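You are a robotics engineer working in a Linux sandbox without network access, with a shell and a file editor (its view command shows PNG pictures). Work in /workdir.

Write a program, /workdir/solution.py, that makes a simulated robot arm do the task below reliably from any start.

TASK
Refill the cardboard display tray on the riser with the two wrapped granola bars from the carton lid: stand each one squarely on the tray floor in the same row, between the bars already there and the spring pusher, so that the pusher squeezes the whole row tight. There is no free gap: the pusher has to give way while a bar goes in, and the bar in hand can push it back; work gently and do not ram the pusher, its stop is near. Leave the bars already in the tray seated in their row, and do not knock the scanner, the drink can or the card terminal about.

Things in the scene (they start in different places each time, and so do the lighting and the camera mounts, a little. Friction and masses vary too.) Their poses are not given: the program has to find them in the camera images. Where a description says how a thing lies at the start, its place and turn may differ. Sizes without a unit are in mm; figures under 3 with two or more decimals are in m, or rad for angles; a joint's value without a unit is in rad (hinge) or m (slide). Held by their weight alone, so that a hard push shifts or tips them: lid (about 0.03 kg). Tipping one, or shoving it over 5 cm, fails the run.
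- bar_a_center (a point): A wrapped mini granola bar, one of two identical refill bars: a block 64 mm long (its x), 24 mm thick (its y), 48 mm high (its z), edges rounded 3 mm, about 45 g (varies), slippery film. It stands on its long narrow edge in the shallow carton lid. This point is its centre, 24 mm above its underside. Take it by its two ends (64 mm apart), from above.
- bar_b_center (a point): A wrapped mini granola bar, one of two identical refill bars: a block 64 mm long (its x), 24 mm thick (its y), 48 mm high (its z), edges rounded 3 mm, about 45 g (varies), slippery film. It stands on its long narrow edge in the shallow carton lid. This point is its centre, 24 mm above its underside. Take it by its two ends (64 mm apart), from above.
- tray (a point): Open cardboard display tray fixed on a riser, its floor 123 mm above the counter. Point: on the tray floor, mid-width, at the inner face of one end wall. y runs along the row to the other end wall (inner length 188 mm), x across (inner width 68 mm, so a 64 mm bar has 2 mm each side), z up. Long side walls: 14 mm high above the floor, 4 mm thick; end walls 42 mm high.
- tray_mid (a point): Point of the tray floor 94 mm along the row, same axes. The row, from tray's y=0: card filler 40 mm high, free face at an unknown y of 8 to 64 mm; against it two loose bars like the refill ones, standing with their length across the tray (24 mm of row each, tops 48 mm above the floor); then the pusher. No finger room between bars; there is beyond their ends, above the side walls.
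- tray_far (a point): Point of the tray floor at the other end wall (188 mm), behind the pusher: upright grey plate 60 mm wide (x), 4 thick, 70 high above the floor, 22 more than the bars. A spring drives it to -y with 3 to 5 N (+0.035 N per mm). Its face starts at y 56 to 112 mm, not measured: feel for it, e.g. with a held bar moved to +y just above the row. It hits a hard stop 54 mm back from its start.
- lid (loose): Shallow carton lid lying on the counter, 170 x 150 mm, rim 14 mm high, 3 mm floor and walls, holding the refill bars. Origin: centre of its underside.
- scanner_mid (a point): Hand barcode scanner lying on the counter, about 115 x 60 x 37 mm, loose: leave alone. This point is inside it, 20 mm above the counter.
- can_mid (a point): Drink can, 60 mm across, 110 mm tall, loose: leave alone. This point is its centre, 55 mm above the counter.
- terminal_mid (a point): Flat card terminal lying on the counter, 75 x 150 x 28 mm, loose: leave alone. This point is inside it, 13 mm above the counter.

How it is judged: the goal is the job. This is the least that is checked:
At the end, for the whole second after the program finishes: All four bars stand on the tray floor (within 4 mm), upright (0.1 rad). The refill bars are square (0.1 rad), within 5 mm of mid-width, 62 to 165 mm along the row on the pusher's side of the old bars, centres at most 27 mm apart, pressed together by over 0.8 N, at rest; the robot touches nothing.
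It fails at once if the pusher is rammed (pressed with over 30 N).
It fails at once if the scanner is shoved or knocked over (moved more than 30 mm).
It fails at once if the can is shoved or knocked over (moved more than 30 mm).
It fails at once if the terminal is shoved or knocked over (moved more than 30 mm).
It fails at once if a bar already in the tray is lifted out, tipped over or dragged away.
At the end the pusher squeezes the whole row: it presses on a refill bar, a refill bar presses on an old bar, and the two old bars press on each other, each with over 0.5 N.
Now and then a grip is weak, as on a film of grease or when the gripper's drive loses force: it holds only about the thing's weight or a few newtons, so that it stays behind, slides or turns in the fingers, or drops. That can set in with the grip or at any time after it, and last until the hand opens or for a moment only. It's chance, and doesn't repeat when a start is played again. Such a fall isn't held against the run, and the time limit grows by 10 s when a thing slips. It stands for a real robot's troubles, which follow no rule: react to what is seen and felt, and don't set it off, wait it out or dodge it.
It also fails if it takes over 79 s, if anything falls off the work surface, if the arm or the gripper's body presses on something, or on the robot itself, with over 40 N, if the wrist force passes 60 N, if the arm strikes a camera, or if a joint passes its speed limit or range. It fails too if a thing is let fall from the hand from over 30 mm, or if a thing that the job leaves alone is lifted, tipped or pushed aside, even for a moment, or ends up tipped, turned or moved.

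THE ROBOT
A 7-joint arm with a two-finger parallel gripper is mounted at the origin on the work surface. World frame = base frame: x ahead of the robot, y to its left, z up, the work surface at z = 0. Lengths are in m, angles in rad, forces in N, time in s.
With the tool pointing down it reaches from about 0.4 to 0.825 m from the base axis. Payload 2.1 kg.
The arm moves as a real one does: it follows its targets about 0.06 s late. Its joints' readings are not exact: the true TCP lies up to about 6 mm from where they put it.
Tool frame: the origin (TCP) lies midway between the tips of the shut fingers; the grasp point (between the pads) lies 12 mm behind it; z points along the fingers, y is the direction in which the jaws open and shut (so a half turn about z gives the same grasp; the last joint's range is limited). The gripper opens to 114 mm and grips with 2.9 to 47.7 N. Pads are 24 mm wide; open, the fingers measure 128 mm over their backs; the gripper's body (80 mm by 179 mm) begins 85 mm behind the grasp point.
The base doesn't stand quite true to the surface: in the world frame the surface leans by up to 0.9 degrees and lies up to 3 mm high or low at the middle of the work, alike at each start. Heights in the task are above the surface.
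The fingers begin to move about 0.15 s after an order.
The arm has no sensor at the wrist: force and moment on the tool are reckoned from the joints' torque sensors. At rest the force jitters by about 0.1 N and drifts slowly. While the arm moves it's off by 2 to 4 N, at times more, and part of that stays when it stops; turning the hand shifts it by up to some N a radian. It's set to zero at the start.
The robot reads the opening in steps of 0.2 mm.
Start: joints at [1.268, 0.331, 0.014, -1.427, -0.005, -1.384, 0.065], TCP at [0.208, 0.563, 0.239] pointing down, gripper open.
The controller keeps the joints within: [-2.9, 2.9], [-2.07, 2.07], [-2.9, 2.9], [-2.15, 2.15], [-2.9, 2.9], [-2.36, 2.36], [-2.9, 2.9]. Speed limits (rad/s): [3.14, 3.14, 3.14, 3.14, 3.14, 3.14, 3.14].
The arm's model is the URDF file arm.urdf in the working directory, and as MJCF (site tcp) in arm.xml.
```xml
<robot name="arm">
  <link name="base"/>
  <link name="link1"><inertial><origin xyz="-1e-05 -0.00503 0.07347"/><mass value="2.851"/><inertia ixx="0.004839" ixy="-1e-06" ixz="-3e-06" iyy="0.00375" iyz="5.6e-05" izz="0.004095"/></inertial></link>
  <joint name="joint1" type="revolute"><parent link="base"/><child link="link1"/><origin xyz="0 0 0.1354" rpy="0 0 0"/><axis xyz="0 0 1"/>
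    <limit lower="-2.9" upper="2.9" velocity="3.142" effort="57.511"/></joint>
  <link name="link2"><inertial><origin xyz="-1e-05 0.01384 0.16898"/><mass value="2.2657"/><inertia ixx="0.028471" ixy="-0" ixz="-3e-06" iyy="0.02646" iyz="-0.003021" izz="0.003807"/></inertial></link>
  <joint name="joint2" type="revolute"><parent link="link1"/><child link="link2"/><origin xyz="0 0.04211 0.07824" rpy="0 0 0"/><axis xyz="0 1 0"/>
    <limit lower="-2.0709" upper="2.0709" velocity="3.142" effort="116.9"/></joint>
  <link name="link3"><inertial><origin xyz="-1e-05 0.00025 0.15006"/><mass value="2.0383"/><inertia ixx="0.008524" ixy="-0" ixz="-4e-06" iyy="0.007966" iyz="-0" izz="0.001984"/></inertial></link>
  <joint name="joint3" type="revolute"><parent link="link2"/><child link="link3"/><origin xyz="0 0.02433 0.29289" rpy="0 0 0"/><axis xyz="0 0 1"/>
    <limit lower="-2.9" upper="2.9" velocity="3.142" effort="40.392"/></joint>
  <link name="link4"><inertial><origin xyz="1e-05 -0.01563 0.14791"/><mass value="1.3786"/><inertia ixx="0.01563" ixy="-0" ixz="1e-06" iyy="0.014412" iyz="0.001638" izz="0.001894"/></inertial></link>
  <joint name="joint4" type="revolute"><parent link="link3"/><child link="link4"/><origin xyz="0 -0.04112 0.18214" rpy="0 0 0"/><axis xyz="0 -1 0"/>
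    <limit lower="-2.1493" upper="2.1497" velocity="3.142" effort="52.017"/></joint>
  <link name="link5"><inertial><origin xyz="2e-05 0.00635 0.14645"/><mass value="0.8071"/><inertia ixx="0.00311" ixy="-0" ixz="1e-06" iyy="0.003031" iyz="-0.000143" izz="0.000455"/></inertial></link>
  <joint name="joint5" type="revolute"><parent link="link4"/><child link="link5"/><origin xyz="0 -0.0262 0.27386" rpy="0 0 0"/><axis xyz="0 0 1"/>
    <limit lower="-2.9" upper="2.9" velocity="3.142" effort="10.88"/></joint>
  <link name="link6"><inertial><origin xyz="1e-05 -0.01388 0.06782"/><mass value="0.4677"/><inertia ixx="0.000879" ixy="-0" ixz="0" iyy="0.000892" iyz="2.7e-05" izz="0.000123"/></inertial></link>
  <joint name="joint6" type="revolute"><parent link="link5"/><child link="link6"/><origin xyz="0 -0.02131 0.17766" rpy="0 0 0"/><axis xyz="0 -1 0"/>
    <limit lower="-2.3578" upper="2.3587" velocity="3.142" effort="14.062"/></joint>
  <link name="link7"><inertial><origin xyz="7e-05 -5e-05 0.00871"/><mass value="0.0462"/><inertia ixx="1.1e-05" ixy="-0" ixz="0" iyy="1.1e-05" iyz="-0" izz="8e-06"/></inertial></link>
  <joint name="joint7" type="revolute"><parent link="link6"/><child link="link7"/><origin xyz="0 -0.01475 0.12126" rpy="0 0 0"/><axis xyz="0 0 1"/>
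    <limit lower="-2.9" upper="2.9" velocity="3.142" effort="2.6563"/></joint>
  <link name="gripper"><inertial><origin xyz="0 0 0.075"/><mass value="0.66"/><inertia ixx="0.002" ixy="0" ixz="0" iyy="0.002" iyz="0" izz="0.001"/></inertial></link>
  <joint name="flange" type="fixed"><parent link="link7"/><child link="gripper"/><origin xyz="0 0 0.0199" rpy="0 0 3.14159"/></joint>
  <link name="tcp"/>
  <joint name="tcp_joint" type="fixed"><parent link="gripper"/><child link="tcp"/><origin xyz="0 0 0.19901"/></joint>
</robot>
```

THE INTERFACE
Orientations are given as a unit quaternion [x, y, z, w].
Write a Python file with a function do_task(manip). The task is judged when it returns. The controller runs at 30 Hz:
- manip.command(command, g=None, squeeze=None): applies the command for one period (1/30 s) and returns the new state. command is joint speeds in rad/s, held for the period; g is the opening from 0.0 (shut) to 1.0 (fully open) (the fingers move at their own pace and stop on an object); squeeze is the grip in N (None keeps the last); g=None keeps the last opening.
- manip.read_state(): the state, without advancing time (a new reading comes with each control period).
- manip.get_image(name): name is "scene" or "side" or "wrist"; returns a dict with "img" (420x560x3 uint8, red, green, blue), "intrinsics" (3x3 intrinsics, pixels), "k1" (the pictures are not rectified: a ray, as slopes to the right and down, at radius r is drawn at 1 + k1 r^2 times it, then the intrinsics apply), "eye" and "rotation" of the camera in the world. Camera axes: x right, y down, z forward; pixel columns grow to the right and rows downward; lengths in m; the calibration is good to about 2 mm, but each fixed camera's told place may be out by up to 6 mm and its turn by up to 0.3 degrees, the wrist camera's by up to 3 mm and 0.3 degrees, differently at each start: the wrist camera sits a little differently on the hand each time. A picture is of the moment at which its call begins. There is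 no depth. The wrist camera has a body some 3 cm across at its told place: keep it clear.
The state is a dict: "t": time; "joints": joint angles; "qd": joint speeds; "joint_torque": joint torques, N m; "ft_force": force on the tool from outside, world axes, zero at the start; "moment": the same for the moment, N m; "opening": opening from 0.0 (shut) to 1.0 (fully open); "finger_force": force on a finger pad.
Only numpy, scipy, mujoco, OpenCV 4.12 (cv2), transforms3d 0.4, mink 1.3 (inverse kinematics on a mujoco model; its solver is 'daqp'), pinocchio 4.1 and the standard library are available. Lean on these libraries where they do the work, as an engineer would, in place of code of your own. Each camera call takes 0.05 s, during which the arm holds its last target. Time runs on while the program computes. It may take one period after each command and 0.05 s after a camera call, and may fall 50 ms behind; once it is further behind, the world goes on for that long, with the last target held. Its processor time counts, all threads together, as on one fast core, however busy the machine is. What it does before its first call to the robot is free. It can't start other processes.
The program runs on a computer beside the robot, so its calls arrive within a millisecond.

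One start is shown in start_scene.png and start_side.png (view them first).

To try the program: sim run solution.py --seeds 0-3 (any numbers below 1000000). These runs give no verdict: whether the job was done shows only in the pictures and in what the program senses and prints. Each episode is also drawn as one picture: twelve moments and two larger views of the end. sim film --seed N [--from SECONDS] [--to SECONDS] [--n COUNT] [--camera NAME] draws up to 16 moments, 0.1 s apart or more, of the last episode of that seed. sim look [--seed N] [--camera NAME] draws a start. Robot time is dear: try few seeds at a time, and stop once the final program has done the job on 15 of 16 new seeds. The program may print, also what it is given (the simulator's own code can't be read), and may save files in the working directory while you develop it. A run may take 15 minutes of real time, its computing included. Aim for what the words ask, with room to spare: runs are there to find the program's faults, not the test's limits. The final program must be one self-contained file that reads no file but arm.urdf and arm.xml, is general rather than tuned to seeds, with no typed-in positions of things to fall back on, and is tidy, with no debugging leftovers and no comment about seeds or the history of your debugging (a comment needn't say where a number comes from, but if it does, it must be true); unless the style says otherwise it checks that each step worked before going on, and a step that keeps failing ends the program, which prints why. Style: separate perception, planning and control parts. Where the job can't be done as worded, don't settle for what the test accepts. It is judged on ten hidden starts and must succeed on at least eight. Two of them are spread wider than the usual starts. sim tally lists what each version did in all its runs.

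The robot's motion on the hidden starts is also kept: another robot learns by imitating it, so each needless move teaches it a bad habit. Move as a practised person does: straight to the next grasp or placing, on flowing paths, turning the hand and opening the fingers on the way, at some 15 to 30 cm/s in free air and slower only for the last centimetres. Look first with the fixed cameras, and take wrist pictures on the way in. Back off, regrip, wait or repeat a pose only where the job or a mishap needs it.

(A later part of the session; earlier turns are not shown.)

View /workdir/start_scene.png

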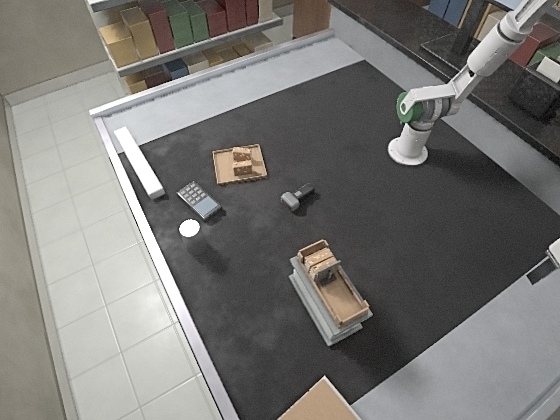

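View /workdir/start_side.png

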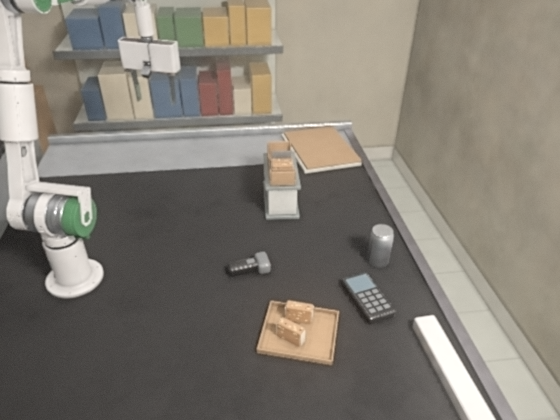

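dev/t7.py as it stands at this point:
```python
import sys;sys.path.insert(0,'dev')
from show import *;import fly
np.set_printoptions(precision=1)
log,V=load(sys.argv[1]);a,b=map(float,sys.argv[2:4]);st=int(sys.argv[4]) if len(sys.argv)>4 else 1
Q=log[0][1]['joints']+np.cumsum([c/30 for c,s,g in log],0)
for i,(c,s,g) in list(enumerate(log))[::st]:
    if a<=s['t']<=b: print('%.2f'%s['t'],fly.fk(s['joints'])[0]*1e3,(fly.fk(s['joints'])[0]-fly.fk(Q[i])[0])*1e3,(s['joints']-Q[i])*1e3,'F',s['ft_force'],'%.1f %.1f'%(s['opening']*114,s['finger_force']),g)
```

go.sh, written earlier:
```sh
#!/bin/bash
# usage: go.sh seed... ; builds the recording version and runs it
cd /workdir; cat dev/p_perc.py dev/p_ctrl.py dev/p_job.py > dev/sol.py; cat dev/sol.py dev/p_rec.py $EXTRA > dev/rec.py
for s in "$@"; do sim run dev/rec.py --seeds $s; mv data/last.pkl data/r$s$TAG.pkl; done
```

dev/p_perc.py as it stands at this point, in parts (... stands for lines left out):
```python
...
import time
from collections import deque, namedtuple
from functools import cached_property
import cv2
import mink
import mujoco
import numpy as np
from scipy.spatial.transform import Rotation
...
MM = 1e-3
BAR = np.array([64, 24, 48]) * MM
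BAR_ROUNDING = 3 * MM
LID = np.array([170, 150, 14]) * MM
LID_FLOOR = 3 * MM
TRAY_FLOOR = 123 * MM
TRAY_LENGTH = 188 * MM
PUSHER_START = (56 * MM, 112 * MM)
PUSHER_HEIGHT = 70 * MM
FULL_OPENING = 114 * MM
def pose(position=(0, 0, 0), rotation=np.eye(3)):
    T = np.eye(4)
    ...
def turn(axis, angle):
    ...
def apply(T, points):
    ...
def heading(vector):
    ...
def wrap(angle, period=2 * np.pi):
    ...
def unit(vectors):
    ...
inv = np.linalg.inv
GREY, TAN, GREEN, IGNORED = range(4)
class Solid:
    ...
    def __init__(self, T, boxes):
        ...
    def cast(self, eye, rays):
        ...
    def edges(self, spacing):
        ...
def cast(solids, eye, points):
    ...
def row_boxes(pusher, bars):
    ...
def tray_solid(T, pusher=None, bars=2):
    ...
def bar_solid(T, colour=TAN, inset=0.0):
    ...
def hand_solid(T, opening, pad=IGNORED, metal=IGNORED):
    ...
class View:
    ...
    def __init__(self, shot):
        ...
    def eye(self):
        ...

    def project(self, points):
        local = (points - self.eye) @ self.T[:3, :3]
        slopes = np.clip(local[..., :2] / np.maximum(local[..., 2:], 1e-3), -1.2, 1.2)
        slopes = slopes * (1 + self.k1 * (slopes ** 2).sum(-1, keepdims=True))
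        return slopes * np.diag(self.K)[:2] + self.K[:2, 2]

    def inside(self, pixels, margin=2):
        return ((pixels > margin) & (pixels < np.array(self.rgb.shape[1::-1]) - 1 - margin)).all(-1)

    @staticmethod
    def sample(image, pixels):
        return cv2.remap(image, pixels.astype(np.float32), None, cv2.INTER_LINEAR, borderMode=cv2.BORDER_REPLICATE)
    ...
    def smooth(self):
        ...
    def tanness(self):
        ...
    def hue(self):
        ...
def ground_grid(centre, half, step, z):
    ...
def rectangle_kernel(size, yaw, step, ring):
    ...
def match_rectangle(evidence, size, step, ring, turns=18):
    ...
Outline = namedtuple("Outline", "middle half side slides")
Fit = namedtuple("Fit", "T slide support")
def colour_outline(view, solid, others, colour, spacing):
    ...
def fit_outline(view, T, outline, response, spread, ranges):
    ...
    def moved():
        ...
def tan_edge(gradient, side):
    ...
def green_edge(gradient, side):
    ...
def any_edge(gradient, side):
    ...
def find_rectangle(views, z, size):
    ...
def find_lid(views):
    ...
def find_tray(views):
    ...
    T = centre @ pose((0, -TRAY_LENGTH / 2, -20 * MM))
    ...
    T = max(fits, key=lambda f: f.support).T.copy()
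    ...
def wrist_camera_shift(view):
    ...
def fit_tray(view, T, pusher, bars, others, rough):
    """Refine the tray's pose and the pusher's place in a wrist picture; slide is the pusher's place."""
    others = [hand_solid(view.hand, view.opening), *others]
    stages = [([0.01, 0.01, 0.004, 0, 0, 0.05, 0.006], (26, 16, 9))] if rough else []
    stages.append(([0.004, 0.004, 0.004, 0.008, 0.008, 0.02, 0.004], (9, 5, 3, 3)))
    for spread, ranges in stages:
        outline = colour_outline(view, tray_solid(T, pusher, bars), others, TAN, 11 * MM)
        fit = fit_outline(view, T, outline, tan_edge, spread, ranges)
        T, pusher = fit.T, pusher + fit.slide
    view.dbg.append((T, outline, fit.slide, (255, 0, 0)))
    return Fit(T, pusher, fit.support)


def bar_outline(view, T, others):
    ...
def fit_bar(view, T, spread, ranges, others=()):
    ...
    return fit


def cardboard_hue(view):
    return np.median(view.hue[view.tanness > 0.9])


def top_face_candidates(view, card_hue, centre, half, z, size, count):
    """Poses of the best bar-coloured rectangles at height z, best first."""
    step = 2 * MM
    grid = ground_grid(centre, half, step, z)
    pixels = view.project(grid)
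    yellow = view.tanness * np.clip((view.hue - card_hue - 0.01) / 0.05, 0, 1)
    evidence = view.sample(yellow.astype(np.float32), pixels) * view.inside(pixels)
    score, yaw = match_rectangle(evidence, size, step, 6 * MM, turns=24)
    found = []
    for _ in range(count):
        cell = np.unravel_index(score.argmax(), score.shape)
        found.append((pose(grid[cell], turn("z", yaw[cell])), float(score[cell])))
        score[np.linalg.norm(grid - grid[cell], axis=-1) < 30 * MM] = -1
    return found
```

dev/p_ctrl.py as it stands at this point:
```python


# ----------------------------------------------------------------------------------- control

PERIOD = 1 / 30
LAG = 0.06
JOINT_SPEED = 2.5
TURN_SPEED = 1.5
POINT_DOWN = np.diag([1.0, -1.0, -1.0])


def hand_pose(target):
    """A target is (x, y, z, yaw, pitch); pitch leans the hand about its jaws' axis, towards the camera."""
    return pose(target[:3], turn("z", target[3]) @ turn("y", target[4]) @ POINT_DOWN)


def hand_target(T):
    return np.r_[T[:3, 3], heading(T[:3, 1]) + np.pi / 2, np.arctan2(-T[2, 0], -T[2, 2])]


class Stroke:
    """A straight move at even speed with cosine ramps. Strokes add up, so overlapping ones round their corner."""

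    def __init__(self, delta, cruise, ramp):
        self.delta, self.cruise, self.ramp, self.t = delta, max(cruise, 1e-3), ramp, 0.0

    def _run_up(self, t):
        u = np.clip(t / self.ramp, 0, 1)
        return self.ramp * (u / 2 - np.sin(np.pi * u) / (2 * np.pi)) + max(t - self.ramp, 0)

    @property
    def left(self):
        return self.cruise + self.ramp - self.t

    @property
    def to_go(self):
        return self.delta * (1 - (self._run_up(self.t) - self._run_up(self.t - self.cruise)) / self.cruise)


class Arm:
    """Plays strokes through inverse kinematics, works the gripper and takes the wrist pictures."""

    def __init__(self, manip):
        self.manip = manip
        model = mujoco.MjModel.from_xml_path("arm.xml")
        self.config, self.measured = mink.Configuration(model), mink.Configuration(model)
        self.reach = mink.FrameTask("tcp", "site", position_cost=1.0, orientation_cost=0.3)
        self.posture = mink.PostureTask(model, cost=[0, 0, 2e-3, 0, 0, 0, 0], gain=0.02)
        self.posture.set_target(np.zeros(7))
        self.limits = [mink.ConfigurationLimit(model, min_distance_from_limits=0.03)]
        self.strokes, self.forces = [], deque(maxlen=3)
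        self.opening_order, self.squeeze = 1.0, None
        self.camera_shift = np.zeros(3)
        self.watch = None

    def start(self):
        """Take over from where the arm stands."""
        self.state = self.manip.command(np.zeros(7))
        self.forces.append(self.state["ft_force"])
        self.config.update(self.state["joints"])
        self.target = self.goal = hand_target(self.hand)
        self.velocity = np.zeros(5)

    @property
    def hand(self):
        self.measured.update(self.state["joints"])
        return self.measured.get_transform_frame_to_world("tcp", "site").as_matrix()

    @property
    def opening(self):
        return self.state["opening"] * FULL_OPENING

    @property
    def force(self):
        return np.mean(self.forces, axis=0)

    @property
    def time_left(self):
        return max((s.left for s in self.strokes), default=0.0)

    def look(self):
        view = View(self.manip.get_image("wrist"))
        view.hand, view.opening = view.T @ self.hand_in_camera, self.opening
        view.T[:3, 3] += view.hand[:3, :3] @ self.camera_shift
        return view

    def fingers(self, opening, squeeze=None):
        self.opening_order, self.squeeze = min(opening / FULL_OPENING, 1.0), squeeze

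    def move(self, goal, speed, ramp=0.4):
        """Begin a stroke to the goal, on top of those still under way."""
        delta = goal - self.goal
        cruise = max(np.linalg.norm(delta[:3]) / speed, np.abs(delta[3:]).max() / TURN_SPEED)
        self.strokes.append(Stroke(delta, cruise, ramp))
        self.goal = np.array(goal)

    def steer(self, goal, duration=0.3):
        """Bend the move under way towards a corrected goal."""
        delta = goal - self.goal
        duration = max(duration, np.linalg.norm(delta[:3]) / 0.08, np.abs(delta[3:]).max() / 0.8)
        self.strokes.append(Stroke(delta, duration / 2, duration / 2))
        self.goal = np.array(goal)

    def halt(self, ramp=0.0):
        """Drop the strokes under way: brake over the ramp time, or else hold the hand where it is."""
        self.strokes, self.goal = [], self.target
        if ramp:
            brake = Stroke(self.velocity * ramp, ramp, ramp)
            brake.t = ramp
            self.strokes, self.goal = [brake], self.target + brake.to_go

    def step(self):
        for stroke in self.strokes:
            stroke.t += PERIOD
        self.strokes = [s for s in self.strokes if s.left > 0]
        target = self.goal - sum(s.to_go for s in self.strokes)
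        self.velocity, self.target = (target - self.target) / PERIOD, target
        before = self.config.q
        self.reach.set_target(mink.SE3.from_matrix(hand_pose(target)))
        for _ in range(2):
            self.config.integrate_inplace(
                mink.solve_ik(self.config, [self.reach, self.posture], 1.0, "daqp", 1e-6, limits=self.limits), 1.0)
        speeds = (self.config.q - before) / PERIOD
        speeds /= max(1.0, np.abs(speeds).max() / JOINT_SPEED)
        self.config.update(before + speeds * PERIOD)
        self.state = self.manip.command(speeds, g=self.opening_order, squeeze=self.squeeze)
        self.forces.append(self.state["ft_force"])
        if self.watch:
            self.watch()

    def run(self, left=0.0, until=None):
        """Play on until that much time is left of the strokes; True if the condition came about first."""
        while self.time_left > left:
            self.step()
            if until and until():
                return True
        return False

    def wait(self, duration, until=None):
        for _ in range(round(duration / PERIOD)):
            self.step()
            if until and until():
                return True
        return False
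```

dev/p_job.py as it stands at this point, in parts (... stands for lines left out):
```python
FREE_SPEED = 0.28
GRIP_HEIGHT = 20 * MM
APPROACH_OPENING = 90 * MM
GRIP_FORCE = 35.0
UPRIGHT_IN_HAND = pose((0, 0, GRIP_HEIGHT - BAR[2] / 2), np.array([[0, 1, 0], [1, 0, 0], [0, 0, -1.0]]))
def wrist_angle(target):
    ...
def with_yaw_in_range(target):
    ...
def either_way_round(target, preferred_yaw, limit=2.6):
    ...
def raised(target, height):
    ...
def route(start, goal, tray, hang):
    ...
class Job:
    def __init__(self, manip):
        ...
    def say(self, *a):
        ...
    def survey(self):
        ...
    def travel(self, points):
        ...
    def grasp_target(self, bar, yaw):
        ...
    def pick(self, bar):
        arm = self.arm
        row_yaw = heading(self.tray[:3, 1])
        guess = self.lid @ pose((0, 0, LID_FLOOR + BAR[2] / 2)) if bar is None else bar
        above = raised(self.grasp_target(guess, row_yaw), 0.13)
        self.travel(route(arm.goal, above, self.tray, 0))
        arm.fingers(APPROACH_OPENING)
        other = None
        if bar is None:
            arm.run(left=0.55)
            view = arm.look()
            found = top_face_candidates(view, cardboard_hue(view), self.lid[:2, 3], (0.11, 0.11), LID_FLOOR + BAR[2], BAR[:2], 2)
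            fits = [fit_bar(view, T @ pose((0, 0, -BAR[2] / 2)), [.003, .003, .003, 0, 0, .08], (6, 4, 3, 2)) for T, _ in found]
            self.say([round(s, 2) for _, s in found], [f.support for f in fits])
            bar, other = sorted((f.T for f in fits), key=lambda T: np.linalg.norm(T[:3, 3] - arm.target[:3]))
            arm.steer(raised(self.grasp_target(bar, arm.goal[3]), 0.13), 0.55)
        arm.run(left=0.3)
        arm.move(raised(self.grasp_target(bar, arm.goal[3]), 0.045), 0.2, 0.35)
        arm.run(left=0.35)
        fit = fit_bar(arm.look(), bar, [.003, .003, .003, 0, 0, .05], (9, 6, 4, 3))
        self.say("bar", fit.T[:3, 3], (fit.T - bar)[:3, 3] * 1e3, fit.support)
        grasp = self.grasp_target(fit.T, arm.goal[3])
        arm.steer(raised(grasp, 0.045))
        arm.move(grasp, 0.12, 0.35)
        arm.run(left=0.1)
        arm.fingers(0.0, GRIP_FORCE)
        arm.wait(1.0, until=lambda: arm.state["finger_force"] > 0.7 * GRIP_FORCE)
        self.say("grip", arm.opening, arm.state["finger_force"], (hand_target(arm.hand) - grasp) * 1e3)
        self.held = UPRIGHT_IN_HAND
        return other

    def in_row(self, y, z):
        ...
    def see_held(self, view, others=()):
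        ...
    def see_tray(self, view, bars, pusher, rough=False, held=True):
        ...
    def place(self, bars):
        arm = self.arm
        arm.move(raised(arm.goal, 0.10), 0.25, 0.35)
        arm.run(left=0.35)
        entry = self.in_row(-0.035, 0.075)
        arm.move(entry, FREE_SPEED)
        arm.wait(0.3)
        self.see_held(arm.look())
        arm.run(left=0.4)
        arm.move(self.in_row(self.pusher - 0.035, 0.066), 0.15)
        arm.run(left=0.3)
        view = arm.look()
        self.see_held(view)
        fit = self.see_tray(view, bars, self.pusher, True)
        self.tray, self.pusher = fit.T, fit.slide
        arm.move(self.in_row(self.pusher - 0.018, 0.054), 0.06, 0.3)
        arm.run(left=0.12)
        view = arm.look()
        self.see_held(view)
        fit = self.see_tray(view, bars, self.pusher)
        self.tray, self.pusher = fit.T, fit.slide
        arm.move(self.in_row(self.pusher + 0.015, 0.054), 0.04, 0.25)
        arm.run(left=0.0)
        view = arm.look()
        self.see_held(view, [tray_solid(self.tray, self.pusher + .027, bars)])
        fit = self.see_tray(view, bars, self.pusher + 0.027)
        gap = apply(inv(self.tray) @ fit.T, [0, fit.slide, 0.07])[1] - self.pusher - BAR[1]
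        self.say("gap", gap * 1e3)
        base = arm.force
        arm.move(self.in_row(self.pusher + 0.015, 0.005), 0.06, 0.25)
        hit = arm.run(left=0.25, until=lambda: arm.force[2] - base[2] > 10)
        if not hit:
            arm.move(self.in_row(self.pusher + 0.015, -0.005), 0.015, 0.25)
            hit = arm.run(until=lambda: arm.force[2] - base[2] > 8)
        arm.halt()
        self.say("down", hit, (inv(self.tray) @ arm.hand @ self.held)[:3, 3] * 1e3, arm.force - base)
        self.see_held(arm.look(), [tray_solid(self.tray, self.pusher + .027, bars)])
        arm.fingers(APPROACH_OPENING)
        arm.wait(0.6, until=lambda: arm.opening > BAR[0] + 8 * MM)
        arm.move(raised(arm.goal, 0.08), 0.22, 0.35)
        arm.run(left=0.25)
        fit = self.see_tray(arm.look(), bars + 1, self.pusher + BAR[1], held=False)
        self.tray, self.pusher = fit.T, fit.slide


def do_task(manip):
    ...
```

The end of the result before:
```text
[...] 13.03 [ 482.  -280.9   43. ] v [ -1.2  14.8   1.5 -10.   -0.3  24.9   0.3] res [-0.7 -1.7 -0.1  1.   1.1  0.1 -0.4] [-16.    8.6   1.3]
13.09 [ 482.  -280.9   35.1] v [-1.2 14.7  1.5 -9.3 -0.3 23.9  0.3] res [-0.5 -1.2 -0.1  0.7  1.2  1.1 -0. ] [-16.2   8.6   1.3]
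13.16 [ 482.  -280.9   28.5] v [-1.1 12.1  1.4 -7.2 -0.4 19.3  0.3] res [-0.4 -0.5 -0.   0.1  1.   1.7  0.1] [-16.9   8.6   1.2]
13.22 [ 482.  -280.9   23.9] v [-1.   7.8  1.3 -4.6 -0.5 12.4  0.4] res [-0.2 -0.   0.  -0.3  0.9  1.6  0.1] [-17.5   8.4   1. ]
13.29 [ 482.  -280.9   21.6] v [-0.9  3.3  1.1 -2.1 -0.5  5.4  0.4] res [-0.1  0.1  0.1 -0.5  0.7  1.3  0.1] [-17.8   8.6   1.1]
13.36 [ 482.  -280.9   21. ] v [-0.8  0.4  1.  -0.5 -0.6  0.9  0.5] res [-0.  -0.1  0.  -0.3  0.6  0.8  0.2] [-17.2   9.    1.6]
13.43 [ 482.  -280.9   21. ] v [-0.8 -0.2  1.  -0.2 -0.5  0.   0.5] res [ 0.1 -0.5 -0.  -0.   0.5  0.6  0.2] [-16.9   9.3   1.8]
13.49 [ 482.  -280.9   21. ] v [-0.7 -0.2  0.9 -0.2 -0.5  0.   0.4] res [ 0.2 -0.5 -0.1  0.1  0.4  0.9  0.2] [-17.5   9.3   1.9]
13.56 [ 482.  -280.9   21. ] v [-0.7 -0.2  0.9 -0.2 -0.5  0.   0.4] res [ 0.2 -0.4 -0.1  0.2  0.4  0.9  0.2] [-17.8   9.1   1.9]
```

```bash
cd /workdir; python - <<'E'
s=open('dev/p_perc.py').read()
s=s[:s.index('def top_face_candidates')]+'''def bar_evidence(view, card_hue):
    return (view.tanness * np.clip((view.hue - card_hue - 0.01) / 0.05, 0, 1)).astype(np.float32)


CORNERS = np.array([(x, y, z) for x in (-1, 1) for y in (-1, 1) for z in (-1, 1)])
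FACES = [(axis, sign, np.flatnonzero(CORNERS[:, axis] == sign)[[0, 1, 3, 2]]) for axis in range(3) for sign in (-1, 1)]


def silhouette_match(view, evidence, T, slack):
    """Slide a bar's silhouette over the evidence by up to slack; the best score and the pose that has it."""
    distance = np.linalg.norm(T[:3, 3] - view.eye)
    cell, size, reach = view.K[0, 0] * 1.5 * MM / distance, 72, round(slack / (1.5 * MM))
    centre = view.project(T[:3, 3])
    corners = np.round(((view.project(apply(T, CORNERS * (BAR / 2 - 1.5 * MM))) - centre) / cell + size / 2) * 16)
    weights, body = np.zeros((size, size), np.float32), np.zeros((size, size), np.uint8)
    sight = apply(inv(T), view.eye)
    for axis, sign, face in FACES:
        if sign * sight[axis] > BAR[axis] / 2:
            cv2.fillConvexPoly(body, corners[face].astype(np.int32), 1, shift=4)
            weight = 0.02 if axis == 0 else 0.3 + 0.7 * max(sign * T[2, axis], 0)
            cv2.fillConvexPoly(weights, corners[face].astype(np.int32), weight, shift=4)
    ring = cv2.dilate(body, np.ones((7, 7), np.uint8)) - body
    kernel = weights / weights.sum() - ring.astype(np.float32) / np.float32(ring.sum())
    window = np.c_[np.eye(2) * cell, centre - cell * (size / 2 + reach)]
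    patch = cv2.warpAffine(evidence, window, (size + 2 * reach,) * 2, flags=cv2.INTER_LINEAR | cv2.WARP_INVERSE_MAP)
    _, score, _, place = cv2.minMaxLoc(cv2.matchTemplate(patch, kernel, cv2.TM_CCORR))
    return score, pose(view.on_plane(centre + cell * (np.array(place) - reach), T[2, 3]), T[:3, :3])


def evidence_peaks(view, evidence, centre, radius, count):
    """Pixels of the strongest bar-sized patches of evidence around a point."""
    grid = ground_grid(centre, (radius, radius), 3 * MM, centre[2])
    pixels = view.project(grid)
    density = cv2.GaussianBlur(view.sample(evidence, pixels) * view.inside(pixels), (0, 0), 4)
    peaks = []
    while len(peaks) < count and density.max() > 0.2:
        cell = np.unravel_index(density.argmax(), density.shape)
        peaks.append(pixels[cell])
        density[np.linalg.norm(grid - grid[cell], axis=-1) < 42 * MM] = 0
    return peaks


Sighting = namedtuple("Sighting", "T score")


def bar_at(view, evidence, pixel, rests):
    """The likeliest bar near a pixel; rests lists the (rotation, centre height) that it may have."""
    trials = [silhouette_match(view, evidence, pose(view.on_plane(pixel, z), turn("z", yaw) @ R), 21 * MM)
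              for R, z in rests for yaw in np.arange(0, np.pi, np.pi / 24)]
    sightings = []
    for _, T in sorted(trials, key=lambda trial: -trial[0])[:2 + len(rests)]:
        fit = fit_bar(view, T, [.003, .003, .003, 0, 0, .08], (6, 4, 3))
        sightings.append(Sighting(fit.T, silhouette_match(view, evidence, fit.T, 0)[0] + 0.5 * fit.support))
    return max(sightings, key=lambda sighting: sighting.score)
'''
s=s.replace('''    def inside(self''','''    def on_plane(self, pixel, z):
        """The point at height z that a pixel shows."""
        drawn = slopes = (pixel - self.K[:2, 2]) / np.diag(self.K)[:2]
        for _ in range(3):
            slopes = drawn / (1 + self.k1 * slopes @ slopes)
        ray = self.T[:3, :3] @ np.r_[slopes, 1]
        return self.eye + ray * (z - self.eye[2]) / ray[2]

    def inside(self''')
s=s.replace("([0.004, 0.004, 0.004, 0.008, 0.008, 0.02, 0.004], (9, 5, 3, 3))","([0.004, 0.004, 0.004, 0, 0, 0.02, 0.004], (9, 5, 3, 3))")
open('dev/p_perc.py','w').write(s)

s=open('dev/p_ctrl.py').read()
s=s.replace('''        self.velocity = np.zeros(5)
''','''        self.velocity, self.trim, self.trimming = np.zeros(5), np.zeros(7), True
        self.history = deque([np.r_[self.state["t"], self.config.q]], maxlen=12)
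''')
s=s.replace('''        self.state = self.manip.command(speeds, g=self.opening_order, squeeze=self.squeeze)
''','''        self.state = self.manip.command(speeds + self._retrim(speeds) / PERIOD, g=self.opening_order, squeeze=self.squeeze)
        self.history.extend([np.r_[self.state["t"] - PERIOD, before], np.r_[self.state["t"], self.config.q]])
''')
s=s.replace('''    def step(self):''','''    def _retrim(self, speeds):
        """Slowly take out what friction and load leave of the joints' error; returns the change."""
        if not self.trimming:
            return np.zeros(7)
        times, *joints = np.transpose(self.history)
        due = np.array([np.interp(self.state["t"] - LAG, times, q) for q in joints])
        gain = 0.1 / (1 + (np.abs(speeds).max() / 0.4) ** 2)
        before, self.trim = self.trim, np.clip(self.trim + gain * (due - self.state["joints"]), -0.015, 0.015)
        return self.trim - before

    def step(self):''')
open('dev/p_ctrl.py','w').write(s)

s=open('dev/p_job.py').read()
a=s.index("            found = top_face");b=s.index("            bar, other =")
s=s[:a]+'''            E = bar_evidence(view, cardboard_hue(view))
            z = LID_FLOOR + BAR[2] / 2
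            fits = [bar_at(view, E, px, [(np.eye(3), z)]) for px in evidence_peaks(view, E, np.r_[self.lid[:2, 3], 0.04], 0.1, 2)]
            self.say([round(f.score, 2) for f in fits])
'''+s[b:]
s=s.replace('''        arm.halt()
''','''        arm.halt()
        arm.trimming = False
''')
s=s.replace('''        self.see_held(arm.look(), [tray_solid(self.tray, self.pusher + .027, bars)])
        arm.fingers(APPROACH_OPENING)
''','''        arm.steer(np.r_[arm.goal[:2] - 0.009 * self.tray[:2, 1], arm.hand[2, 3], arm.goal[3:]], 0.3)
        arm.wait(0.1)
        arm.fingers(APPROACH_OPENING)
''')
s=s.replace('''        arm.run(left=0.25)
        fit''','''        arm.trimming = True
        arm.run(left=0.25)
        fit''')
open('dev/p_job.py','w').write(s)
E
dev/go.sh 0 6; python dev/t7.py 0 7.8 11.5
```

```text
seed 0: ran (23.26 s, 0.06 s of it while the program computed)
  peaks (forces smoothed over 0.04 s; joint_speed as a share of its limit): {'wrist_N': 14.74, 'joint_speed': 0.39}
  printed:
     0.24 [0.61   0.0343 0.123 ] 0.10700000000000004 [ 0.0016 -0.0019  0.0013]
     3.21 [1.04, 1.09]
     3.96 bar [ 0.4705 -0.2131  0.0243] [ 0.5645  1.0263 -1.1046] 0.7
     5.04 grip 0.06419503258763432 34.93331551551819 [-0.3318 -0.0073 -1.1263 -1.2196 -0.7406]
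     5.78 held [-2.9454 -0.3889 -2.0951] 2.674487911259084 0.85
     7.33 held [-2.7994 -0.4982 -2.2995] 1.4412460269668619 0.9
     7.33 tray [610.2099  33.5562 118.0173] [-0. -0.] 69.83 107.77 0.73 pusher in hand [55.9004  1.4641 22.5583]
     7.97 held [-0.9883 -0.3153 -2.4058] -1.284243708359521 0.65
     7.97 tray [610.0716  33.262  117.7778] [ 0. -0.] 69.9 107.17 0.85 pusher in hand [19.1886 -0.0318  5.5718]
     9.09 held [-2.4703 -0.3521 -2.3449] 0.5203523530706122 0.7894736842105263
     9.09 tray [609.3196  32.8263 117.9034] [ 0. -0.] 69.78 135.95 0.94 pusher in hand [9.2761 1.6895 3.9102]
     9.09 gap 4.113078597777895
    10.78 down True [  0.1275 122.1087  22.1167] [-1.5969  1.9497  8.7608]
    11.61 tray [610.7358  33.4899 113.5103] [ 0. -0.] 70.16 130.6 0.78 pusher in hand [22.4386 -1.4554  3.7309]
    13.86 bar [ 0.4818 -0.2812  0.0246] [ 1.6261  2.5057 -1.9153] 0.55
    14.94 grip 0.06419503258763432 34.9306583404541 [-0.0528  0.2967 -0.8893  2.0014 -0.5097]
    15.68 held [-3.3762 -0.2485 -2.561 ] 1.498135383316877 0.85
    17.59 held [-2.5832 -0.6397 -1.3617] -0.6015345721833467 0.9
    17.59 tray [610.0489  33.2691 117.5564] [ 0. -0.] 69.89 132.02 0.76 pusher in hand [54.8158 -0.1189 13.3109]
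    18.18 held [-3.3008 -0.6065 -1.4948] 0.8309786976577319 0.65
    18.18 tray [610.3095  33.4999 116.6957] [ 0. -0.] 70.01 131.28 0.91 pusher in hand [19.6165  0.3719  5.466 ]
    19.29 held [-1.623  -1.0873 -4.8482] 0.4377524579429292 0.6875
    19.29 tray [609.558   33.1289 117.6014] [ 0. -0.] 69.88 159.79 0.56 pusher in hand [14.2461 -1.2203  3.2273]
    19.29 gap 3.900823183418493
    20.81 down True [ -1.7266 147.7783  24.2569] [-2.2939  0.8017  9.2629]
    21.64 tray [609.9291  32.4375 113.0885] [ 0. -0.] 70.01 155.86 0.75 pusher in hand [22.4921 -2.3051  5.0378]
seed 0 drawn, picture: /workdir/pics/film_25_0.png
1 run
seed 6: ran (21.05 s, 0.05 s of it while the program computed)
  peaks (forces smoothed over 0.04 s; joint_speed as a share of its limit): {'wrist_N': 30.86, 'joint_speed': 0.35}
  printed:
     0.23 [0.4303 0.0423 0.123 ] 0.09500000000000003 [ 0.0007 -0.002   0.0022]
     3.07 [0.57, 0.52]
     3.82 bar [ 0.6032 -0.0913  0.0255] [3.0395 1.3677 0.0966] 0.55
     4.90 grip 0.06462878280782103 34.741959340775 [-0.0286 -0.0461 -0.6787 -1.2675 -0.0692]
     5.63 held [-2.2035 -0.7787 -1.6567] 1.6751789713252907 0.7
     6.98 held [-0.2233 -0.0994 -2.7785] -1.8831612377863693 0.55
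     6.98 tray [426.1771  36.8902 119.851 ] [ 0. -0.] 84.11 92.02 0.77 pusher in hand [47.6847 -2.5336 20.4972]
     7.53 held [ 2.011   0.8373 -4.5984] -4.810481137307706 0.65
     7.53 tray [426.1505  36.6727 119.5474] [ 0. -0.] 84.16 92.21 0.72 pusher in hand [18.8154 -0.5264  5.8954]
     8.68 held [ 0.8844  0.9274 -5.1051] -1.3474702869072732 0.7333333333333333
     8.68 tray [425.9587  36.6461 119.7704] [ 0. -0.] 84.2 120.52 0.81 pusher in hand [10.0429 -0.2525  4.3762]
     8.68 gap 4.259988695180426
    10.13 down True [ -0.056  107.0824  24.9491] [-3.3108  3.3931  9.4165]
    10.97 tray [426.5086  36.5544 117.1327] [ 0. -0.] 84.33 115.44 0.83 pusher in hand [21.2973  0.3969  3.9362]
    12.85 bar [ 0.6338 -0.1559  0.0286] [ 4.0017 -1.0001 -0.1803] 0.4
    13.90 grip 0.06723128412894135 35.214423263969366 [ 0.316  -0.049  -0.1713 -0.0964  0.0051]
    14.63 held [-0.9458  0.4563 -2.9544] 1.1761785040453336 0.45
    16.28 held [-0.7382  0.293  -2.324 ] -0.6504338038183924 0.5
    16.28 tray [425.9751  36.5382 120.3588] [ 0. -0.] 84.09 116.7 0.75 pusher in hand [57.631   1.0028 13.8128]
    16.87 held [-1.6173  0.4512 -2.5181] 1.7817217209851102 0.4
    16.87 tray [426.2893  36.3791 119.4476] [ 0. -0.] 84.26 120.55 0.84 pusher in hand [29.196  -1.927   5.6098]
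    18.12 held [ 0.7335  0.4542 -3.892 ] -2.231857649109694 0.35
    18.12 tray [425.5502  35.7317 118.1122] [ 0. -0.] 84.06 146.22 0.71 pusher in hand [20.6648 -0.6405  4.5813]
    18.12 gap 0.957025540396693
    18.60 down True [  9.2674 136.0457  70.5414] [ 4.7357  4.4408 13.3827]
    19.43 tray [425.5901  35.4445 118.7275] [ 0. -0.] 84.14 146.01 0.56 pusher in hand [14.0938  2.5477 47.0919]
seed 6 drawn, picture: /workdir/pics/film_26_6.png
1 run
7.81 [637.7 110.8 199.4] [ 0.1 -4.7  2.5] [-2.6 -3.8 -1.8 -0.6 -5.4 -1.7 -5.3] F [ 0.   0.5 -1.3] 64.2 34.9 0.0
7.84 [638.  111.9 198. ] [-0.2 -4.8  2.4] [-2.6 -3.7 -2.1 -0.6 -5.3 -2.5 -5.1] F [-0.2  0.4 -0.5] 64.2 34.9 0.0
7.88 [638.3 112.9 196.7] [-0.4 -4.9  2.2] [-2.5 -3.4 -2.3 -0.7 -5.2 -3.1 -4.6] F [-0.2  0.3 -0.4] 64.2 34.9 0.0
7.91 [639.1 114.  195.3] [-0.2 -4.8  1.8] [-2.4 -2.9 -2.4 -0.8 -5.1 -2.2 -4. ] F [ 0.6  0.7 -1.1] 64.2 34.9 0.0
7.94 [639.8 115.  194.2] [ 0.2 -4.5  1.4] [-2.  -2.2 -2.5 -0.7 -5.  -1.  -3.3] F [-0.4 -0.  -2. ] 64.2 34.9 0.0
7.97 [640.3 115.9 193.3] [ 0.5 -4.1  1. ] [-1.5 -1.5 -2.5 -0.6 -5.   0.  -2.5] F [-0.8 -0.3 -1.2] 64.2 34.9 0.0
8.06 [641.2 117.5 192.3] [ 1.2 -2.8  0.2] [ 0.2 -0.2 -2.7 -0.5 -4.8  2.7 -1.1] F [ 0.2  0.8 -1. ] 64.2 34.9 0.0
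8.09 [641.3 117.8 192.3] [ 1.3 -2.7  0.3] [ 0.4 -0.4 -2.7 -0.4 -4.9  2.8 -0.9] F [ 0.   1.1 -0.7] 64.2 34.9 0.0
8.12 [641.3 118.1 192.3] [ 1.2 -2.8  0.4] [ 0.4 -0.6 -2.8 -0.6 -4.9  2.9 -0.9] F [-0.1  1.  -0.8] 64.2 34.9 0.0
8.16 [641.3 118.2 192.3] [ 1.  -3.2  0.4] [-0.  -0.9 -2.9 -1.1 -4.9  2.6 -1.2] F [ 0.1  0.8 -0.9] 64.2 34.9 0.0
8.19 [641.2 118.2 192.4] [ 0.6 -4.   0.5] [-0.9 -1.4 -3.1 -1.7 -4.8  2.  -1.6] F [-0.5  0.5 -0.6] 64.2 34.9 0.0
8.22 [641.8 118.4 192.4] [ 0.8 -4.8  0.5] [-2.1 -1.9 -3.2 -2.4 -4.8  2.8 -2.1] F [-0.8  0.6 -0.3] 64.2 34.9 0.0
8.26 [642.3 118.6 192.4] [ 1.  -5.9  0.5] [-3.7 -2.3 -3.3 -2.8 -4.7  3.3 -2.5] F [-1.   0.3 -0.5] 64.2 34.9 0.0
8.29 [643.1 118.8 192.4] [ 1.3 -7.1  0.6] [-4.6 -2.5 -4.  -3.1 -5.4  4.  -2.6] F [-1.1 -0.9  0.1] 64.2 34.9 0.0
8.32 [643.5 120.  192.3] [ 1.4 -7.3  0.6] [-5.  -2.5 -4.3 -3.2 -4.9  4.3 -2.6] F [-1.2 -0.9  0.6] 64.2 34.9 0.0
8.36 [643.9 121.6 192.3] [ 1.3 -7.2  0.6] [-4.9 -2.6 -4.2 -3.3 -4.9  4.3 -2.7] F [-0.7 -0.8 -0.6] 64.2 34.9 0.0
8.39 [644.2 123.4 192.2] [ 1.3 -6.8  0.5] [-4.5 -2.5 -4.1 -3.4 -4.5  4.4 -2.7] F [-1.7  0.4 -0.8] 64.2 34.9 0.0
8.43 [644.4 124.7 192.1] [ 1.1 -6.9  0.5] [-4.1 -2.5 -4.1 -3.4 -5.7  3.8 -1.5] F [-1.6 -0.6 -0.6] 64.2 34.9 0.0
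8.46 [644.5 124.7 192.1] [ 0.8 -8.2  0.5] [-4.1 -2.5 -4.3 -3.7 -8.9  2.2 -0.9] F [-2.2 -1.3 -0.4] 64.2 34.9 0.0
8.49 [645.1 124.6 192. ] [ 0.9 -9.9  0.5] [ -4.2  -2.5  -4.6  -4.2 -12.9   2.   -0.2] F [-1.8 -1.3 -0.9] 64.2 34.9 0.0
8.53 [645.5 124.7 192. ] [  0.9 -11.3   0.4] [ -4.1  -2.4  -6.2  -4.4 -14.6   1.3  -0.9] F [-2.1 -2.5 -0.5] 64.2 34.9 0.0
8.56 [645.7 124.8 192. ] [  0.7 -13.    0.4] [ -4.   -2.4  -9.9  -4.7 -12.9   0.9  -4.2] F [-2.8 -1.1 -0.7] 64.2 34.9 0.0
8.59 [646.4 124.5 192. ] [  0.9 -15.2   0.5] [ -5.   -2.4 -11.8  -5.  -13.9   0.8  -6.6] F [-2.4 -3.5 -1.5] 64.2 34.9 0.0
8.62 [646.9 125.7 192. ] [  1.  -16.    0.4] [ -5.6  -2.4 -12.5  -5.1 -13.8   0.9  -7.5] F [-3.1 -4.6 -1.6] 64.2 34.9 0.0
8.66 [647.7 127.9 191.9] [  1.4 -15.8   0.4] [ -5.6  -2.4 -12.9  -5.  -12.8   1.9  -7.4] F [-2.8 -4.  -1.3] 64.2 34.9 0.0
8.69 [648.4 130.  191.9] [  1.7 -15.6   0.4] [ -5.6  -2.3 -12.9  -4.9 -12.3   2.9  -7.1] F [-1.9 -4.1 -1.7] 64.2 34.9 0.0
8.72 [649.1 132.2 191.9] [  2.1 -15.2   0.4] [ -5.7  -2.2 -12.7  -4.7 -11.8   3.7  -6.6] F [-1.  -4.4 -1.5] 64.2 34.9 0.0
8.76 [649.6 134.6 191.9] [  2.2 -14.6   0.4] [ -5.6  -2.2 -12.1  -4.4 -11.2   4.   -5.9] F [-0.2 -4.4 -2.4] 64.2 34.9 0.0
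8.79 [650.  137.1 192. ] [  2.2 -13.7   0.5] [ -5.5  -2.2 -11.3  -4.2 -10.4   4.   -5.1] F [-1.2 -4.6 -1.5] 64.2 34.9 0.0
8.82 [650.3 139.6 192. ] [  2.2 -12.6   0.6] [ -5.2  -2.3 -10.3  -4.   -9.6   4.1  -3.8] F [-1.4 -3.9 -1.8] 64.2 34.9 0.0
8.86 [650.5 142.1 192. ] [  2.1 -11.5   0.6] [-4.9 -2.3 -9.2 -3.8 -8.8  4.1 -2.3] F [-1.  -4.4 -0.3] 64.2 34.9 0.0
8.89 [650.8 144.4 192. ] [  2.  -10.4   0.6] [-4.4 -2.3 -8.2 -3.5 -8.1  4.  -0.7] F [-1.5 -3.8 -1.3] 64.2 34.9 0.0
8.93 [651.  146.6 192. ] [ 2.  -9.1  0.6] [-3.8 -2.  -7.2 -3.  -7.5  4.   1.2] F [-0.9 -4.6 -0.6] 64.2 34.9 0.0
8.96 [651.2 148.5 191.9] [ 1.9 -7.7  0.6] [-3.  -1.7 -6.1 -2.3 -6.9  3.8  3.1] F [-2.2 -5.6 -0.8] 64.2 34.9 0.0
8.99 [651.4 150.  191.9] [ 1.9 -6.3  0.5] [-2.1 -1.2 -5.2 -1.6 -6.3  3.7  4.8] F [-1.5 -5.  -0.3] 64.2 34.9 0.0
9.03 [651.5 151.2 191.8] [ 1.9 -5.   0.5] [-1.3 -0.8 -4.4 -0.9 -5.7  3.5  5.7] F [-2.6 -5.6 -1.2] 64.2 34.9 0.0
9.06 [651.5 151.9 191.8] [ 1.9 -4.   0.5] [-0.5 -0.4 -3.8 -0.3 -5.2  3.4  6.5] F [-2.8 -5.1 -1.3] 64.2 34.9 0.0
9.09 [651.5 152.3 191.8] [ 1.9 -3.2  0.5] [-0.1 -0.2 -3.2  0.  -5.   3.3  6.6] F [-2.6 -5.2 -1.1] 64.2 34.9 0.0
9.18 [651.5 152.5 191.7] [ 1.8 -2.6  0.5] [ 0.2 -0.1 -2.6  0.2 -4.8  3.   5. ] F [-2.2 -5.  -0.9] 64.2 34.9 0.0
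9.21 [651.5 152.5 191.7] [ 1.7 -2.2  0.6] [ 0.2 -0.2 -1.9  0.6 -4.6  2.7  4.4] F [-2.3 -5.3 -0.7] 64.2 34.9 0.0
9.24 [651.5 152.5 191.7] [ 1.6 -1.7  1.1] [ 0.2 -0.5 -1.2  1.3 -4.4  1.6  3.8] F [-2.5 -5.1 -0.4] 64.2 34.9 0.0
9.28 [651.4 152.5 191.6] [ 1.5 -1.2  1.9] [ 0.2 -0.8 -0.6  2.7 -4.  -0.3  3.2] F [-2.7 -4.7  0.5] 64.2 34.9 0.0
9.31 [651.3 152.6 191.4] [ 1.4 -0.7  3. ] [ 0.3 -1.3 -0.2  4.6 -3.5 -2.9  2.6] F [-3.1 -4.9  0.3] 64.2 34.9 0.0
9.34 [651.6 152.7 191. ] [ 1.6 -0.2  4.3] [ 0.5 -1.7  0.1  7.1 -3.  -5.1  2.1] F [-2.8 -3.9  0.4] 64.2 34.9 0.0
9.38 [652.3 152.6 190.1] [2.3 0.2 5.4] [ 0.7 -2.1  0.2  9.  -2.9 -5.4  1.7] F [-2.3 -3.6 -0. ] 64.2 34.9 0.0
9.41 [652.9 152.4 188.5] [2.9 0.4 6. ] [ 0.8 -2.3  0.   9.9 -2.7 -4.9  1.2] F [-3.1 -3.7 -0.4] 64.2 34.9 0.0
9.44 [653.1 152.  186.4] [3.1 0.4 6. ] [ 0.8 -2.3 -0.2 10.  -2.6 -4.4  0.9] F [-3.2 -3.1 -0.3] 64.2 34.9 0.0
9.47 [652.9 151.5 184. ] [3.  0.2 5.8] [ 0.8 -2.2 -0.5  9.6 -2.6 -4.2  0.7] F [-0.9 -4.4 -0.8] 64.2 34.9 0.0
9.51 [652.6 150.8 181.5] [ 2.8 -0.1  5.4] [ 0.8 -2.1 -0.8  8.9 -2.7 -4.1  0.5] F [-0.9 -3.6 -1.4] 64.2 34.9 0.0
9.54 [652.3 150.2 179. ] [ 2.6 -0.5  5. ] [ 0.7 -1.9 -1.1  8.2 -2.9 -4.   0.3] F [-1.9 -3.9 -0.6] 64.2 34.9 0.0
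9.57 [652.1 149.6 176.7] [ 2.4 -0.9  4.6] [ 0.6 -1.8 -1.4  7.5 -3.2 -3.9  0.2] F [-3.1 -3.   0.2] 64.2 34.9 0.0
9.61 [651.9 149.1 174.4] [ 2.2 -1.2  4.3] [ 0.6 -1.7 -1.7  6.9 -3.4 -3.9  0.1] F [-2.5 -4.  -0.1] 64.2 34.9 0.0
9.64 [651.8 148.6 172.2] [ 2.  -1.6  4.1] [ 0.5 -1.7 -2.   6.3 -3.6 -3.9  0. ] F [-2.1 -4.4  0. ] 64.2 34.9 0.0
9.68 [651.6 148.3 170.1] [ 1.9 -1.8  3.9] [ 0.4 -1.7 -2.2  5.9 -3.7 -3.8 -0. ] F [-2.6 -5.1  0.5] 64.2 34.9 0.0
9.71 [651.6 148.  168. ] [ 1.8 -2.1  3.8] [ 0.3 -1.7 -2.4  5.5 -3.9 -3.8 -0.1] F [-2.4 -4.5 -0.6] 64.2 34.9 0.0
9.74 [651.6 147.8 166. ] [ 1.8 -2.3  3.7] [ 0.3 -1.7 -2.6  5.2 -4.  -3.8 -0.2] F [-1.8 -3.7 -0.4] 64.2 34.9 0.0
9.78 [651.5 147.6 164. ] [ 1.7 -2.5  3.6] [ 0.2 -1.8 -2.7  5.  -4.1 -3.8 -0.3] F [-2.3 -4.5 -0.2] 64.2 34.9 0.0
9.81 [651.6 147.6 162.1] [ 1.7 -2.6  3.6] [ 0.2 -1.8 -2.8  4.8 -4.1 -3.6 -0.2] F [-1.4 -4.1  0.8] 64.2 34.9 0.0
9.84 [651.6 147.6 160.1] [ 1.7 -2.6  3.6] [ 0.2 -1.9 -2.8  4.7 -4.2 -3.6 -0.2] F [-1.3 -3.2  1. ] 64.2 34.9 0.0
9.88 [651.6 147.6 158.2] [ 1.7 -2.7  3.6] [ 0.2 -2.  -2.9  4.6 -4.3 -3.6 -0.3] F [-1.9 -3.6  0.7] 64.2 34.9 0.0
9.91 [651.7 147.5 156.2] [ 1.7 -2.7  3.6] [ 0.2 -2.  -2.9  4.5 -4.3 -3.5 -0.3] F [-2.1 -3.7  1.8] 64.2 34.9 0.0
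9.94 [651.7 147.5 154.3] [ 1.6 -2.8  3.6] [ 0.2 -2.  -3.   4.4 -4.4 -3.5 -0.3] F [-2.  -3.9  1.1] 64.2 34.9 0.0
9.97 [651.7 147.5 152.3] [ 1.6 -2.8  3.6] [ 0.2 -2.1 -3.   4.3 -4.5 -3.5 -0.4] F [-2.8 -4.8  0.8] 64.2 34.9 0.0
10.01 [651.7 147.5 150.4] [ 1.6 -2.9  3.5] [ 0.2 -2.  -3.   4.1 -4.6 -3.3 -0.4] F [-3.4 -4.1 -0.5] 64.2 34.9 0.0
10.04 [651.8 147.5 148.5] [ 1.6 -3.   3.2] [ 0.2 -1.9 -3.   3.8 -4.7 -2.9 -0.4] F [-3.2 -2.7 -0.3] 64.2 34.9 0.0
10.07 [651.7 147.5 146.6] [ 1.6 -3.   2.8] [ 0.1 -1.6 -3.1  3.2 -4.8 -2.2 -0.4] F [-2.1 -2.2 -0.4] 64.2 34.9 0.0
10.11 [651.7 147.5 145. ] [ 1.5 -3.1  2.2] [ 0.2 -1.3 -3.1  2.5 -4.9 -1.3 -0.4] F [-2.3 -1.7  1.3] 64.2 34.9 0.0
10.14 [651.7 147.5 143.7] [ 1.5 -3.1  1.7] [ 0.2 -0.9 -3.1  1.8 -5.  -0.4 -0.5] F [-1.1 -1.9  0.3] 64.2 34.9 0.0
10.18 [651.7 147.5 142.7] [ 1.5 -3.2  1.3] [ 0.2 -0.6 -3.1  1.2 -5.1  0.3 -0.5] F [-0.9 -2.9 -0.3] 64.2 34.9 0.0
10.21 [651.8 147.5 141.9] [ 1.5 -3.2  1. ] [ 0.1 -0.4 -3.2  0.9 -5.2  0.8 -0.6] F [-1.8 -3.1 -0.4] 64.2 34.9 0.0
10.24 [651.8 147.4 141.4] [ 1.5 -3.3  1. ] [ 0.1 -0.4 -3.2  0.8 -5.3  0.9 -0.6] F [-1.5 -3.2 -0.1] 64.2 34.9 0.0
10.28 [651.9 147.4 141. ] [ 1.5 -3.4  1. ] [ 0.1 -0.5 -3.3  0.8 -5.4  1.  -0.7] F [-1.5 -4.3 -0.3] 64.2 34.9 0.0
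10.31 [651.9 147.4 140.6] [ 1.6 -3.4  1.1] [ 0.1 -0.5 -3.3  0.9 -5.4  1.  -0.7] F [-1.6 -4.   0.1] 64.2 34.9 0.0
10.34 [652.  147.4 140.1] [ 1.6 -3.5  1.1] [ 0.1 -0.6 -3.4  0.9 -5.4  1.  -0.8] F [-1.9 -3.8  0.2] 64.2 34.9 0.0
10.38 [652.1 147.4 139.7] [ 1.7 -3.6  1.2] [ 0.  -0.6 -3.5  0.9 -5.4  1.1 -0.8] F [-1.9 -3.6  0.4] 64.2 34.9 0.0
10.41 [652.1 147.4 139.2] [ 1.7 -3.6  1.2] [-0.  -0.7 -3.6  1.  -5.4  1.2 -0.8] F [-1.9 -3.4  0.1] 64.2 34.9 0.0
10.44 [652.1 147.4 138.7] [ 1.8 -3.6  1.2] [-0.1 -0.7 -3.6  1.  -5.3  1.2 -0.9] F [-2.  -3.1 -0.1] 64.2 34.9 0.0
10.47 [652.1 147.5 138.2] [ 1.8 -3.6  1.2] [-0.1 -0.7 -3.6  1.  -5.3  1.3 -0.8] F [-1.5 -2.6 -0.3] 64.2 34.9 0.0
10.51 [652.2 147.6 137.7] [ 1.8 -3.6  1.2] [-0.1 -0.7 -3.6  1.  -5.2  1.3 -0.7] F [-2.1 -2.5 -0.1] 64.2 34.9 0.0
10.54 [652.2 147.6 137.1] [ 1.8 -3.6  1.2] [-0.1 -0.7 -3.6  1.  -5.1  1.4 -0.6] F [-2.4 -3.  -0.2] 64.2 34.9 0.0
10.57 [652.2 147.7 136.6] [ 1.8 -3.5  1.2] [-0.1 -0.7 -3.5  1.  -5.1  1.4 -0.6] F [-2.2 -3.1  0.1] 64.2 34.9 0.0
10.61 [652.1 147.8 136.1] [ 1.8 -3.5  1.2] [-0.1 -0.6 -3.5  1.  -5.   1.4 -0.5] F [-1.8 -3.2  0.5] 64.2 34.9 0.0
10.64 [652.1 147.8 136. ] [ 1.8 -3.5  1.6] [ 0.  -0.9 -3.5  1.5 -5.3  0.7 -0.4] F [-2.6 -3.5  3.1] 64.2 34.9 0.0
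10.68 [652.1 147.8 136. ] [ 1.8 -3.5  2.1] [ 0.1 -1.4 -3.5  2.  -5.4 -0.2 -0.2] F [-3.1 -3.4  4.6] 64.2 34.9 0.0
10.71 [652.2 147.9 136. ] [ 1.9 -3.5  2.6] [ 0.2 -1.8 -3.6  2.5 -5.4 -0.9 -0.1] F [-3.7 -3.4  6.1] 64.2 34.9 0.0
10.74 [652.2 147.9 135.9] [ 1.9 -3.5  3.1] [ 0.3 -2.3 -3.7  2.9 -5.4 -1.5  0. ] F [-4.3 -3.3  7.7] 64.2 34.9 0.0
10.78 [652.2 147.9 135.9] [ 1.9 -3.5  3.6] [ 0.4 -2.7 -3.8  3.2 -5.5 -2.   0.1] F [-4.8 -3.3  8.9] 64.2 34.9 0.0
10.81 [652.2 147.9 135.9] [ 1.9 -3.4  3.5] [ 0.5 -2.7 -3.9  3.2 -5.5 -1.8  0.2] F [-5.1 -3.3  9.8] 64.2 34.9 0.0
10.84 [652.2 147.9 135.9] [ 2.1 -2.9  3.4] [ 1.1 -2.  -3.8  3.8 -5.5 -1.7  0.9] F [-5.3 -3.2 10.5] 64.2 34.9 0.0
10.88 [652.2 147.9 135.9] [ 2.5 -1.8  3. ] [ 2.4 -0.6 -3.7  5.2 -5.5 -1.5  2.3] F [-5.5 -3.  11.5] 64.2 34.9 0.0
10.91 [652.1 147.9 135.8] [ 3.1 -0.2  2.4] [ 4.4  1.5 -3.5  7.1 -5.6 -1.   4.1] F [-5.  -2.7 12.9] 64.2 34.9 0.7894736842105262
10.94 [652.1 147.8 135.8] [3.7 1.6 1.8] [ 6.1  3.1 -3.   8.3 -5.1  0.6  5.3] F [-4.2 -2.2 11. ] 64.2 34.9 0.7894736842105262
10.97 [652.1 147.7 135.9] [4.3 3.1 1.3] [ 7.   4.  -2.7  8.6 -3.5  3.   4.8] F [-2.4 -1.2  8.9] 64.2 34.9 0.7894736842105262
11.01 [652.  147.6 135.9] [4.6 4.1 0.9] [ 7.1  4.  -2.4  8.  -1.7  5.6  4.1] F [-1.1  0.1  6.6] 64.2 34.9 0.7894736842105262
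11.04 [651.9 147.6 135.8] [4.7 4.7 0.6] [ 6.4  3.5 -1.4  6.7 -0.7  7.8  0.2] F [ 0.  -0.9  1.4] 64.6 0.0 0.7894736842105262
11.07 [651.2 149.3 134.4] [ 4.   6.4 -0.8] [ 5.6  3.7 -0.1  4.2  4.5 10.8 -8.2] F [-1.1 -0.9 -1.3] 67.0 0.0 0.7894736842105262
11.11 [650.4 151.4 133.2] [ 3.1  8.5 -2. ] [ 4.8  3.8  3.5  2.   6.2 12.4  1.2] F [-1.1 -1.8 -1.8] 70.5 0.0 0.7894736842105262
11.14 [649.3 153.  132.8] [ 2.1 10.1 -2.4] [ 7.   3.7  3.8  1.1  6.8 11.9 -8.6] F [-1.7  0.6 -0.4] 74.6 0.0 0.7894736842105262
11.18 [648.1 153.9 132.8] [ 1.  12.3 -2.7] [ 9.5  4.   4.9  0.9  6.9 10.2 -3. ] F [-1.4  0.7 -0.4] 78.7 0.0 0.7894736842105262
11.21 [647.5 152.9 132.7] [ 0.2 12.8 -3.5] [10.1  4.8  5.6  0.2  6.7  9.3 -0.4] F [-1.1  1.4 -1.2] 83.3 0.0 0.7894736842105262
11.24 [647.3 150.  132.9] [-0.  11.2 -4.6] [ 9.4  5.6  5.2 -1.2  4.4  9.5 -1.4] F [-1.8  0.  -1.7] 86.5 0.0 0.7894736842105262
11.28 [647.3 147.1 133.7] [-0.2  9.2 -6. ] [ 8.3  6.4  4.3 -3.4  2.6 11.2 -2.5] F [-2.5  0.  -1.8] 88.3 0.0 0.7894736842105262
11.31 [647.2 144.3 134.8] [-0.5  7.  -7.9] [ 6.8  7.   3.2 -7.1  1.5 14.4 -2.5] F [-0.9  1.  -1.5] 89.1 0.0 0.7894736842105262
11.34 [646.8 141.5 136.7] [ -1.    4.6 -10.2] [  4.9   7.9   2.1 -11.3   0.6  17.6  -2.3] F [-2.   1.6 -2.3] 89.6 0.0 0.7894736842105262
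11.38 [646.3 138.7 139.9] [ -1.6   2.  -12.2] [  2.6   8.8   1.1 -14.7  -0.1  18.9  -2. ] F [-0.8  0.5 -1.1] 89.8 0.0 0.7894736842105262
11.41 [645.8 135.9 144.6] [ -2.2  -0.9 -13.6] [  0.8   9.4  -0.5 -17.3  -1.6  18.9  -1.5] F [-0.3 -0.  -2.5] 90.0 0.0 0.7894736842105262
11.44 [646.1 134.5 150.6] [ -2.1  -2.4 -14.5] [ -0.1   9.5  -1.8 -19.3  -2.   21.   -1.2] F [-1.1 -0.3 -1.9] 90.0 0.0 0.7894736842105262
11.47 [647.  134.4 157.4] [ -1.3  -2.8 -14.8] [ -0.5   9.4  -2.3 -20.4  -2.   24.   -1.1] F [-0.5  0.5 -2.4] 90.0 0.0 0.7894736842105262
```

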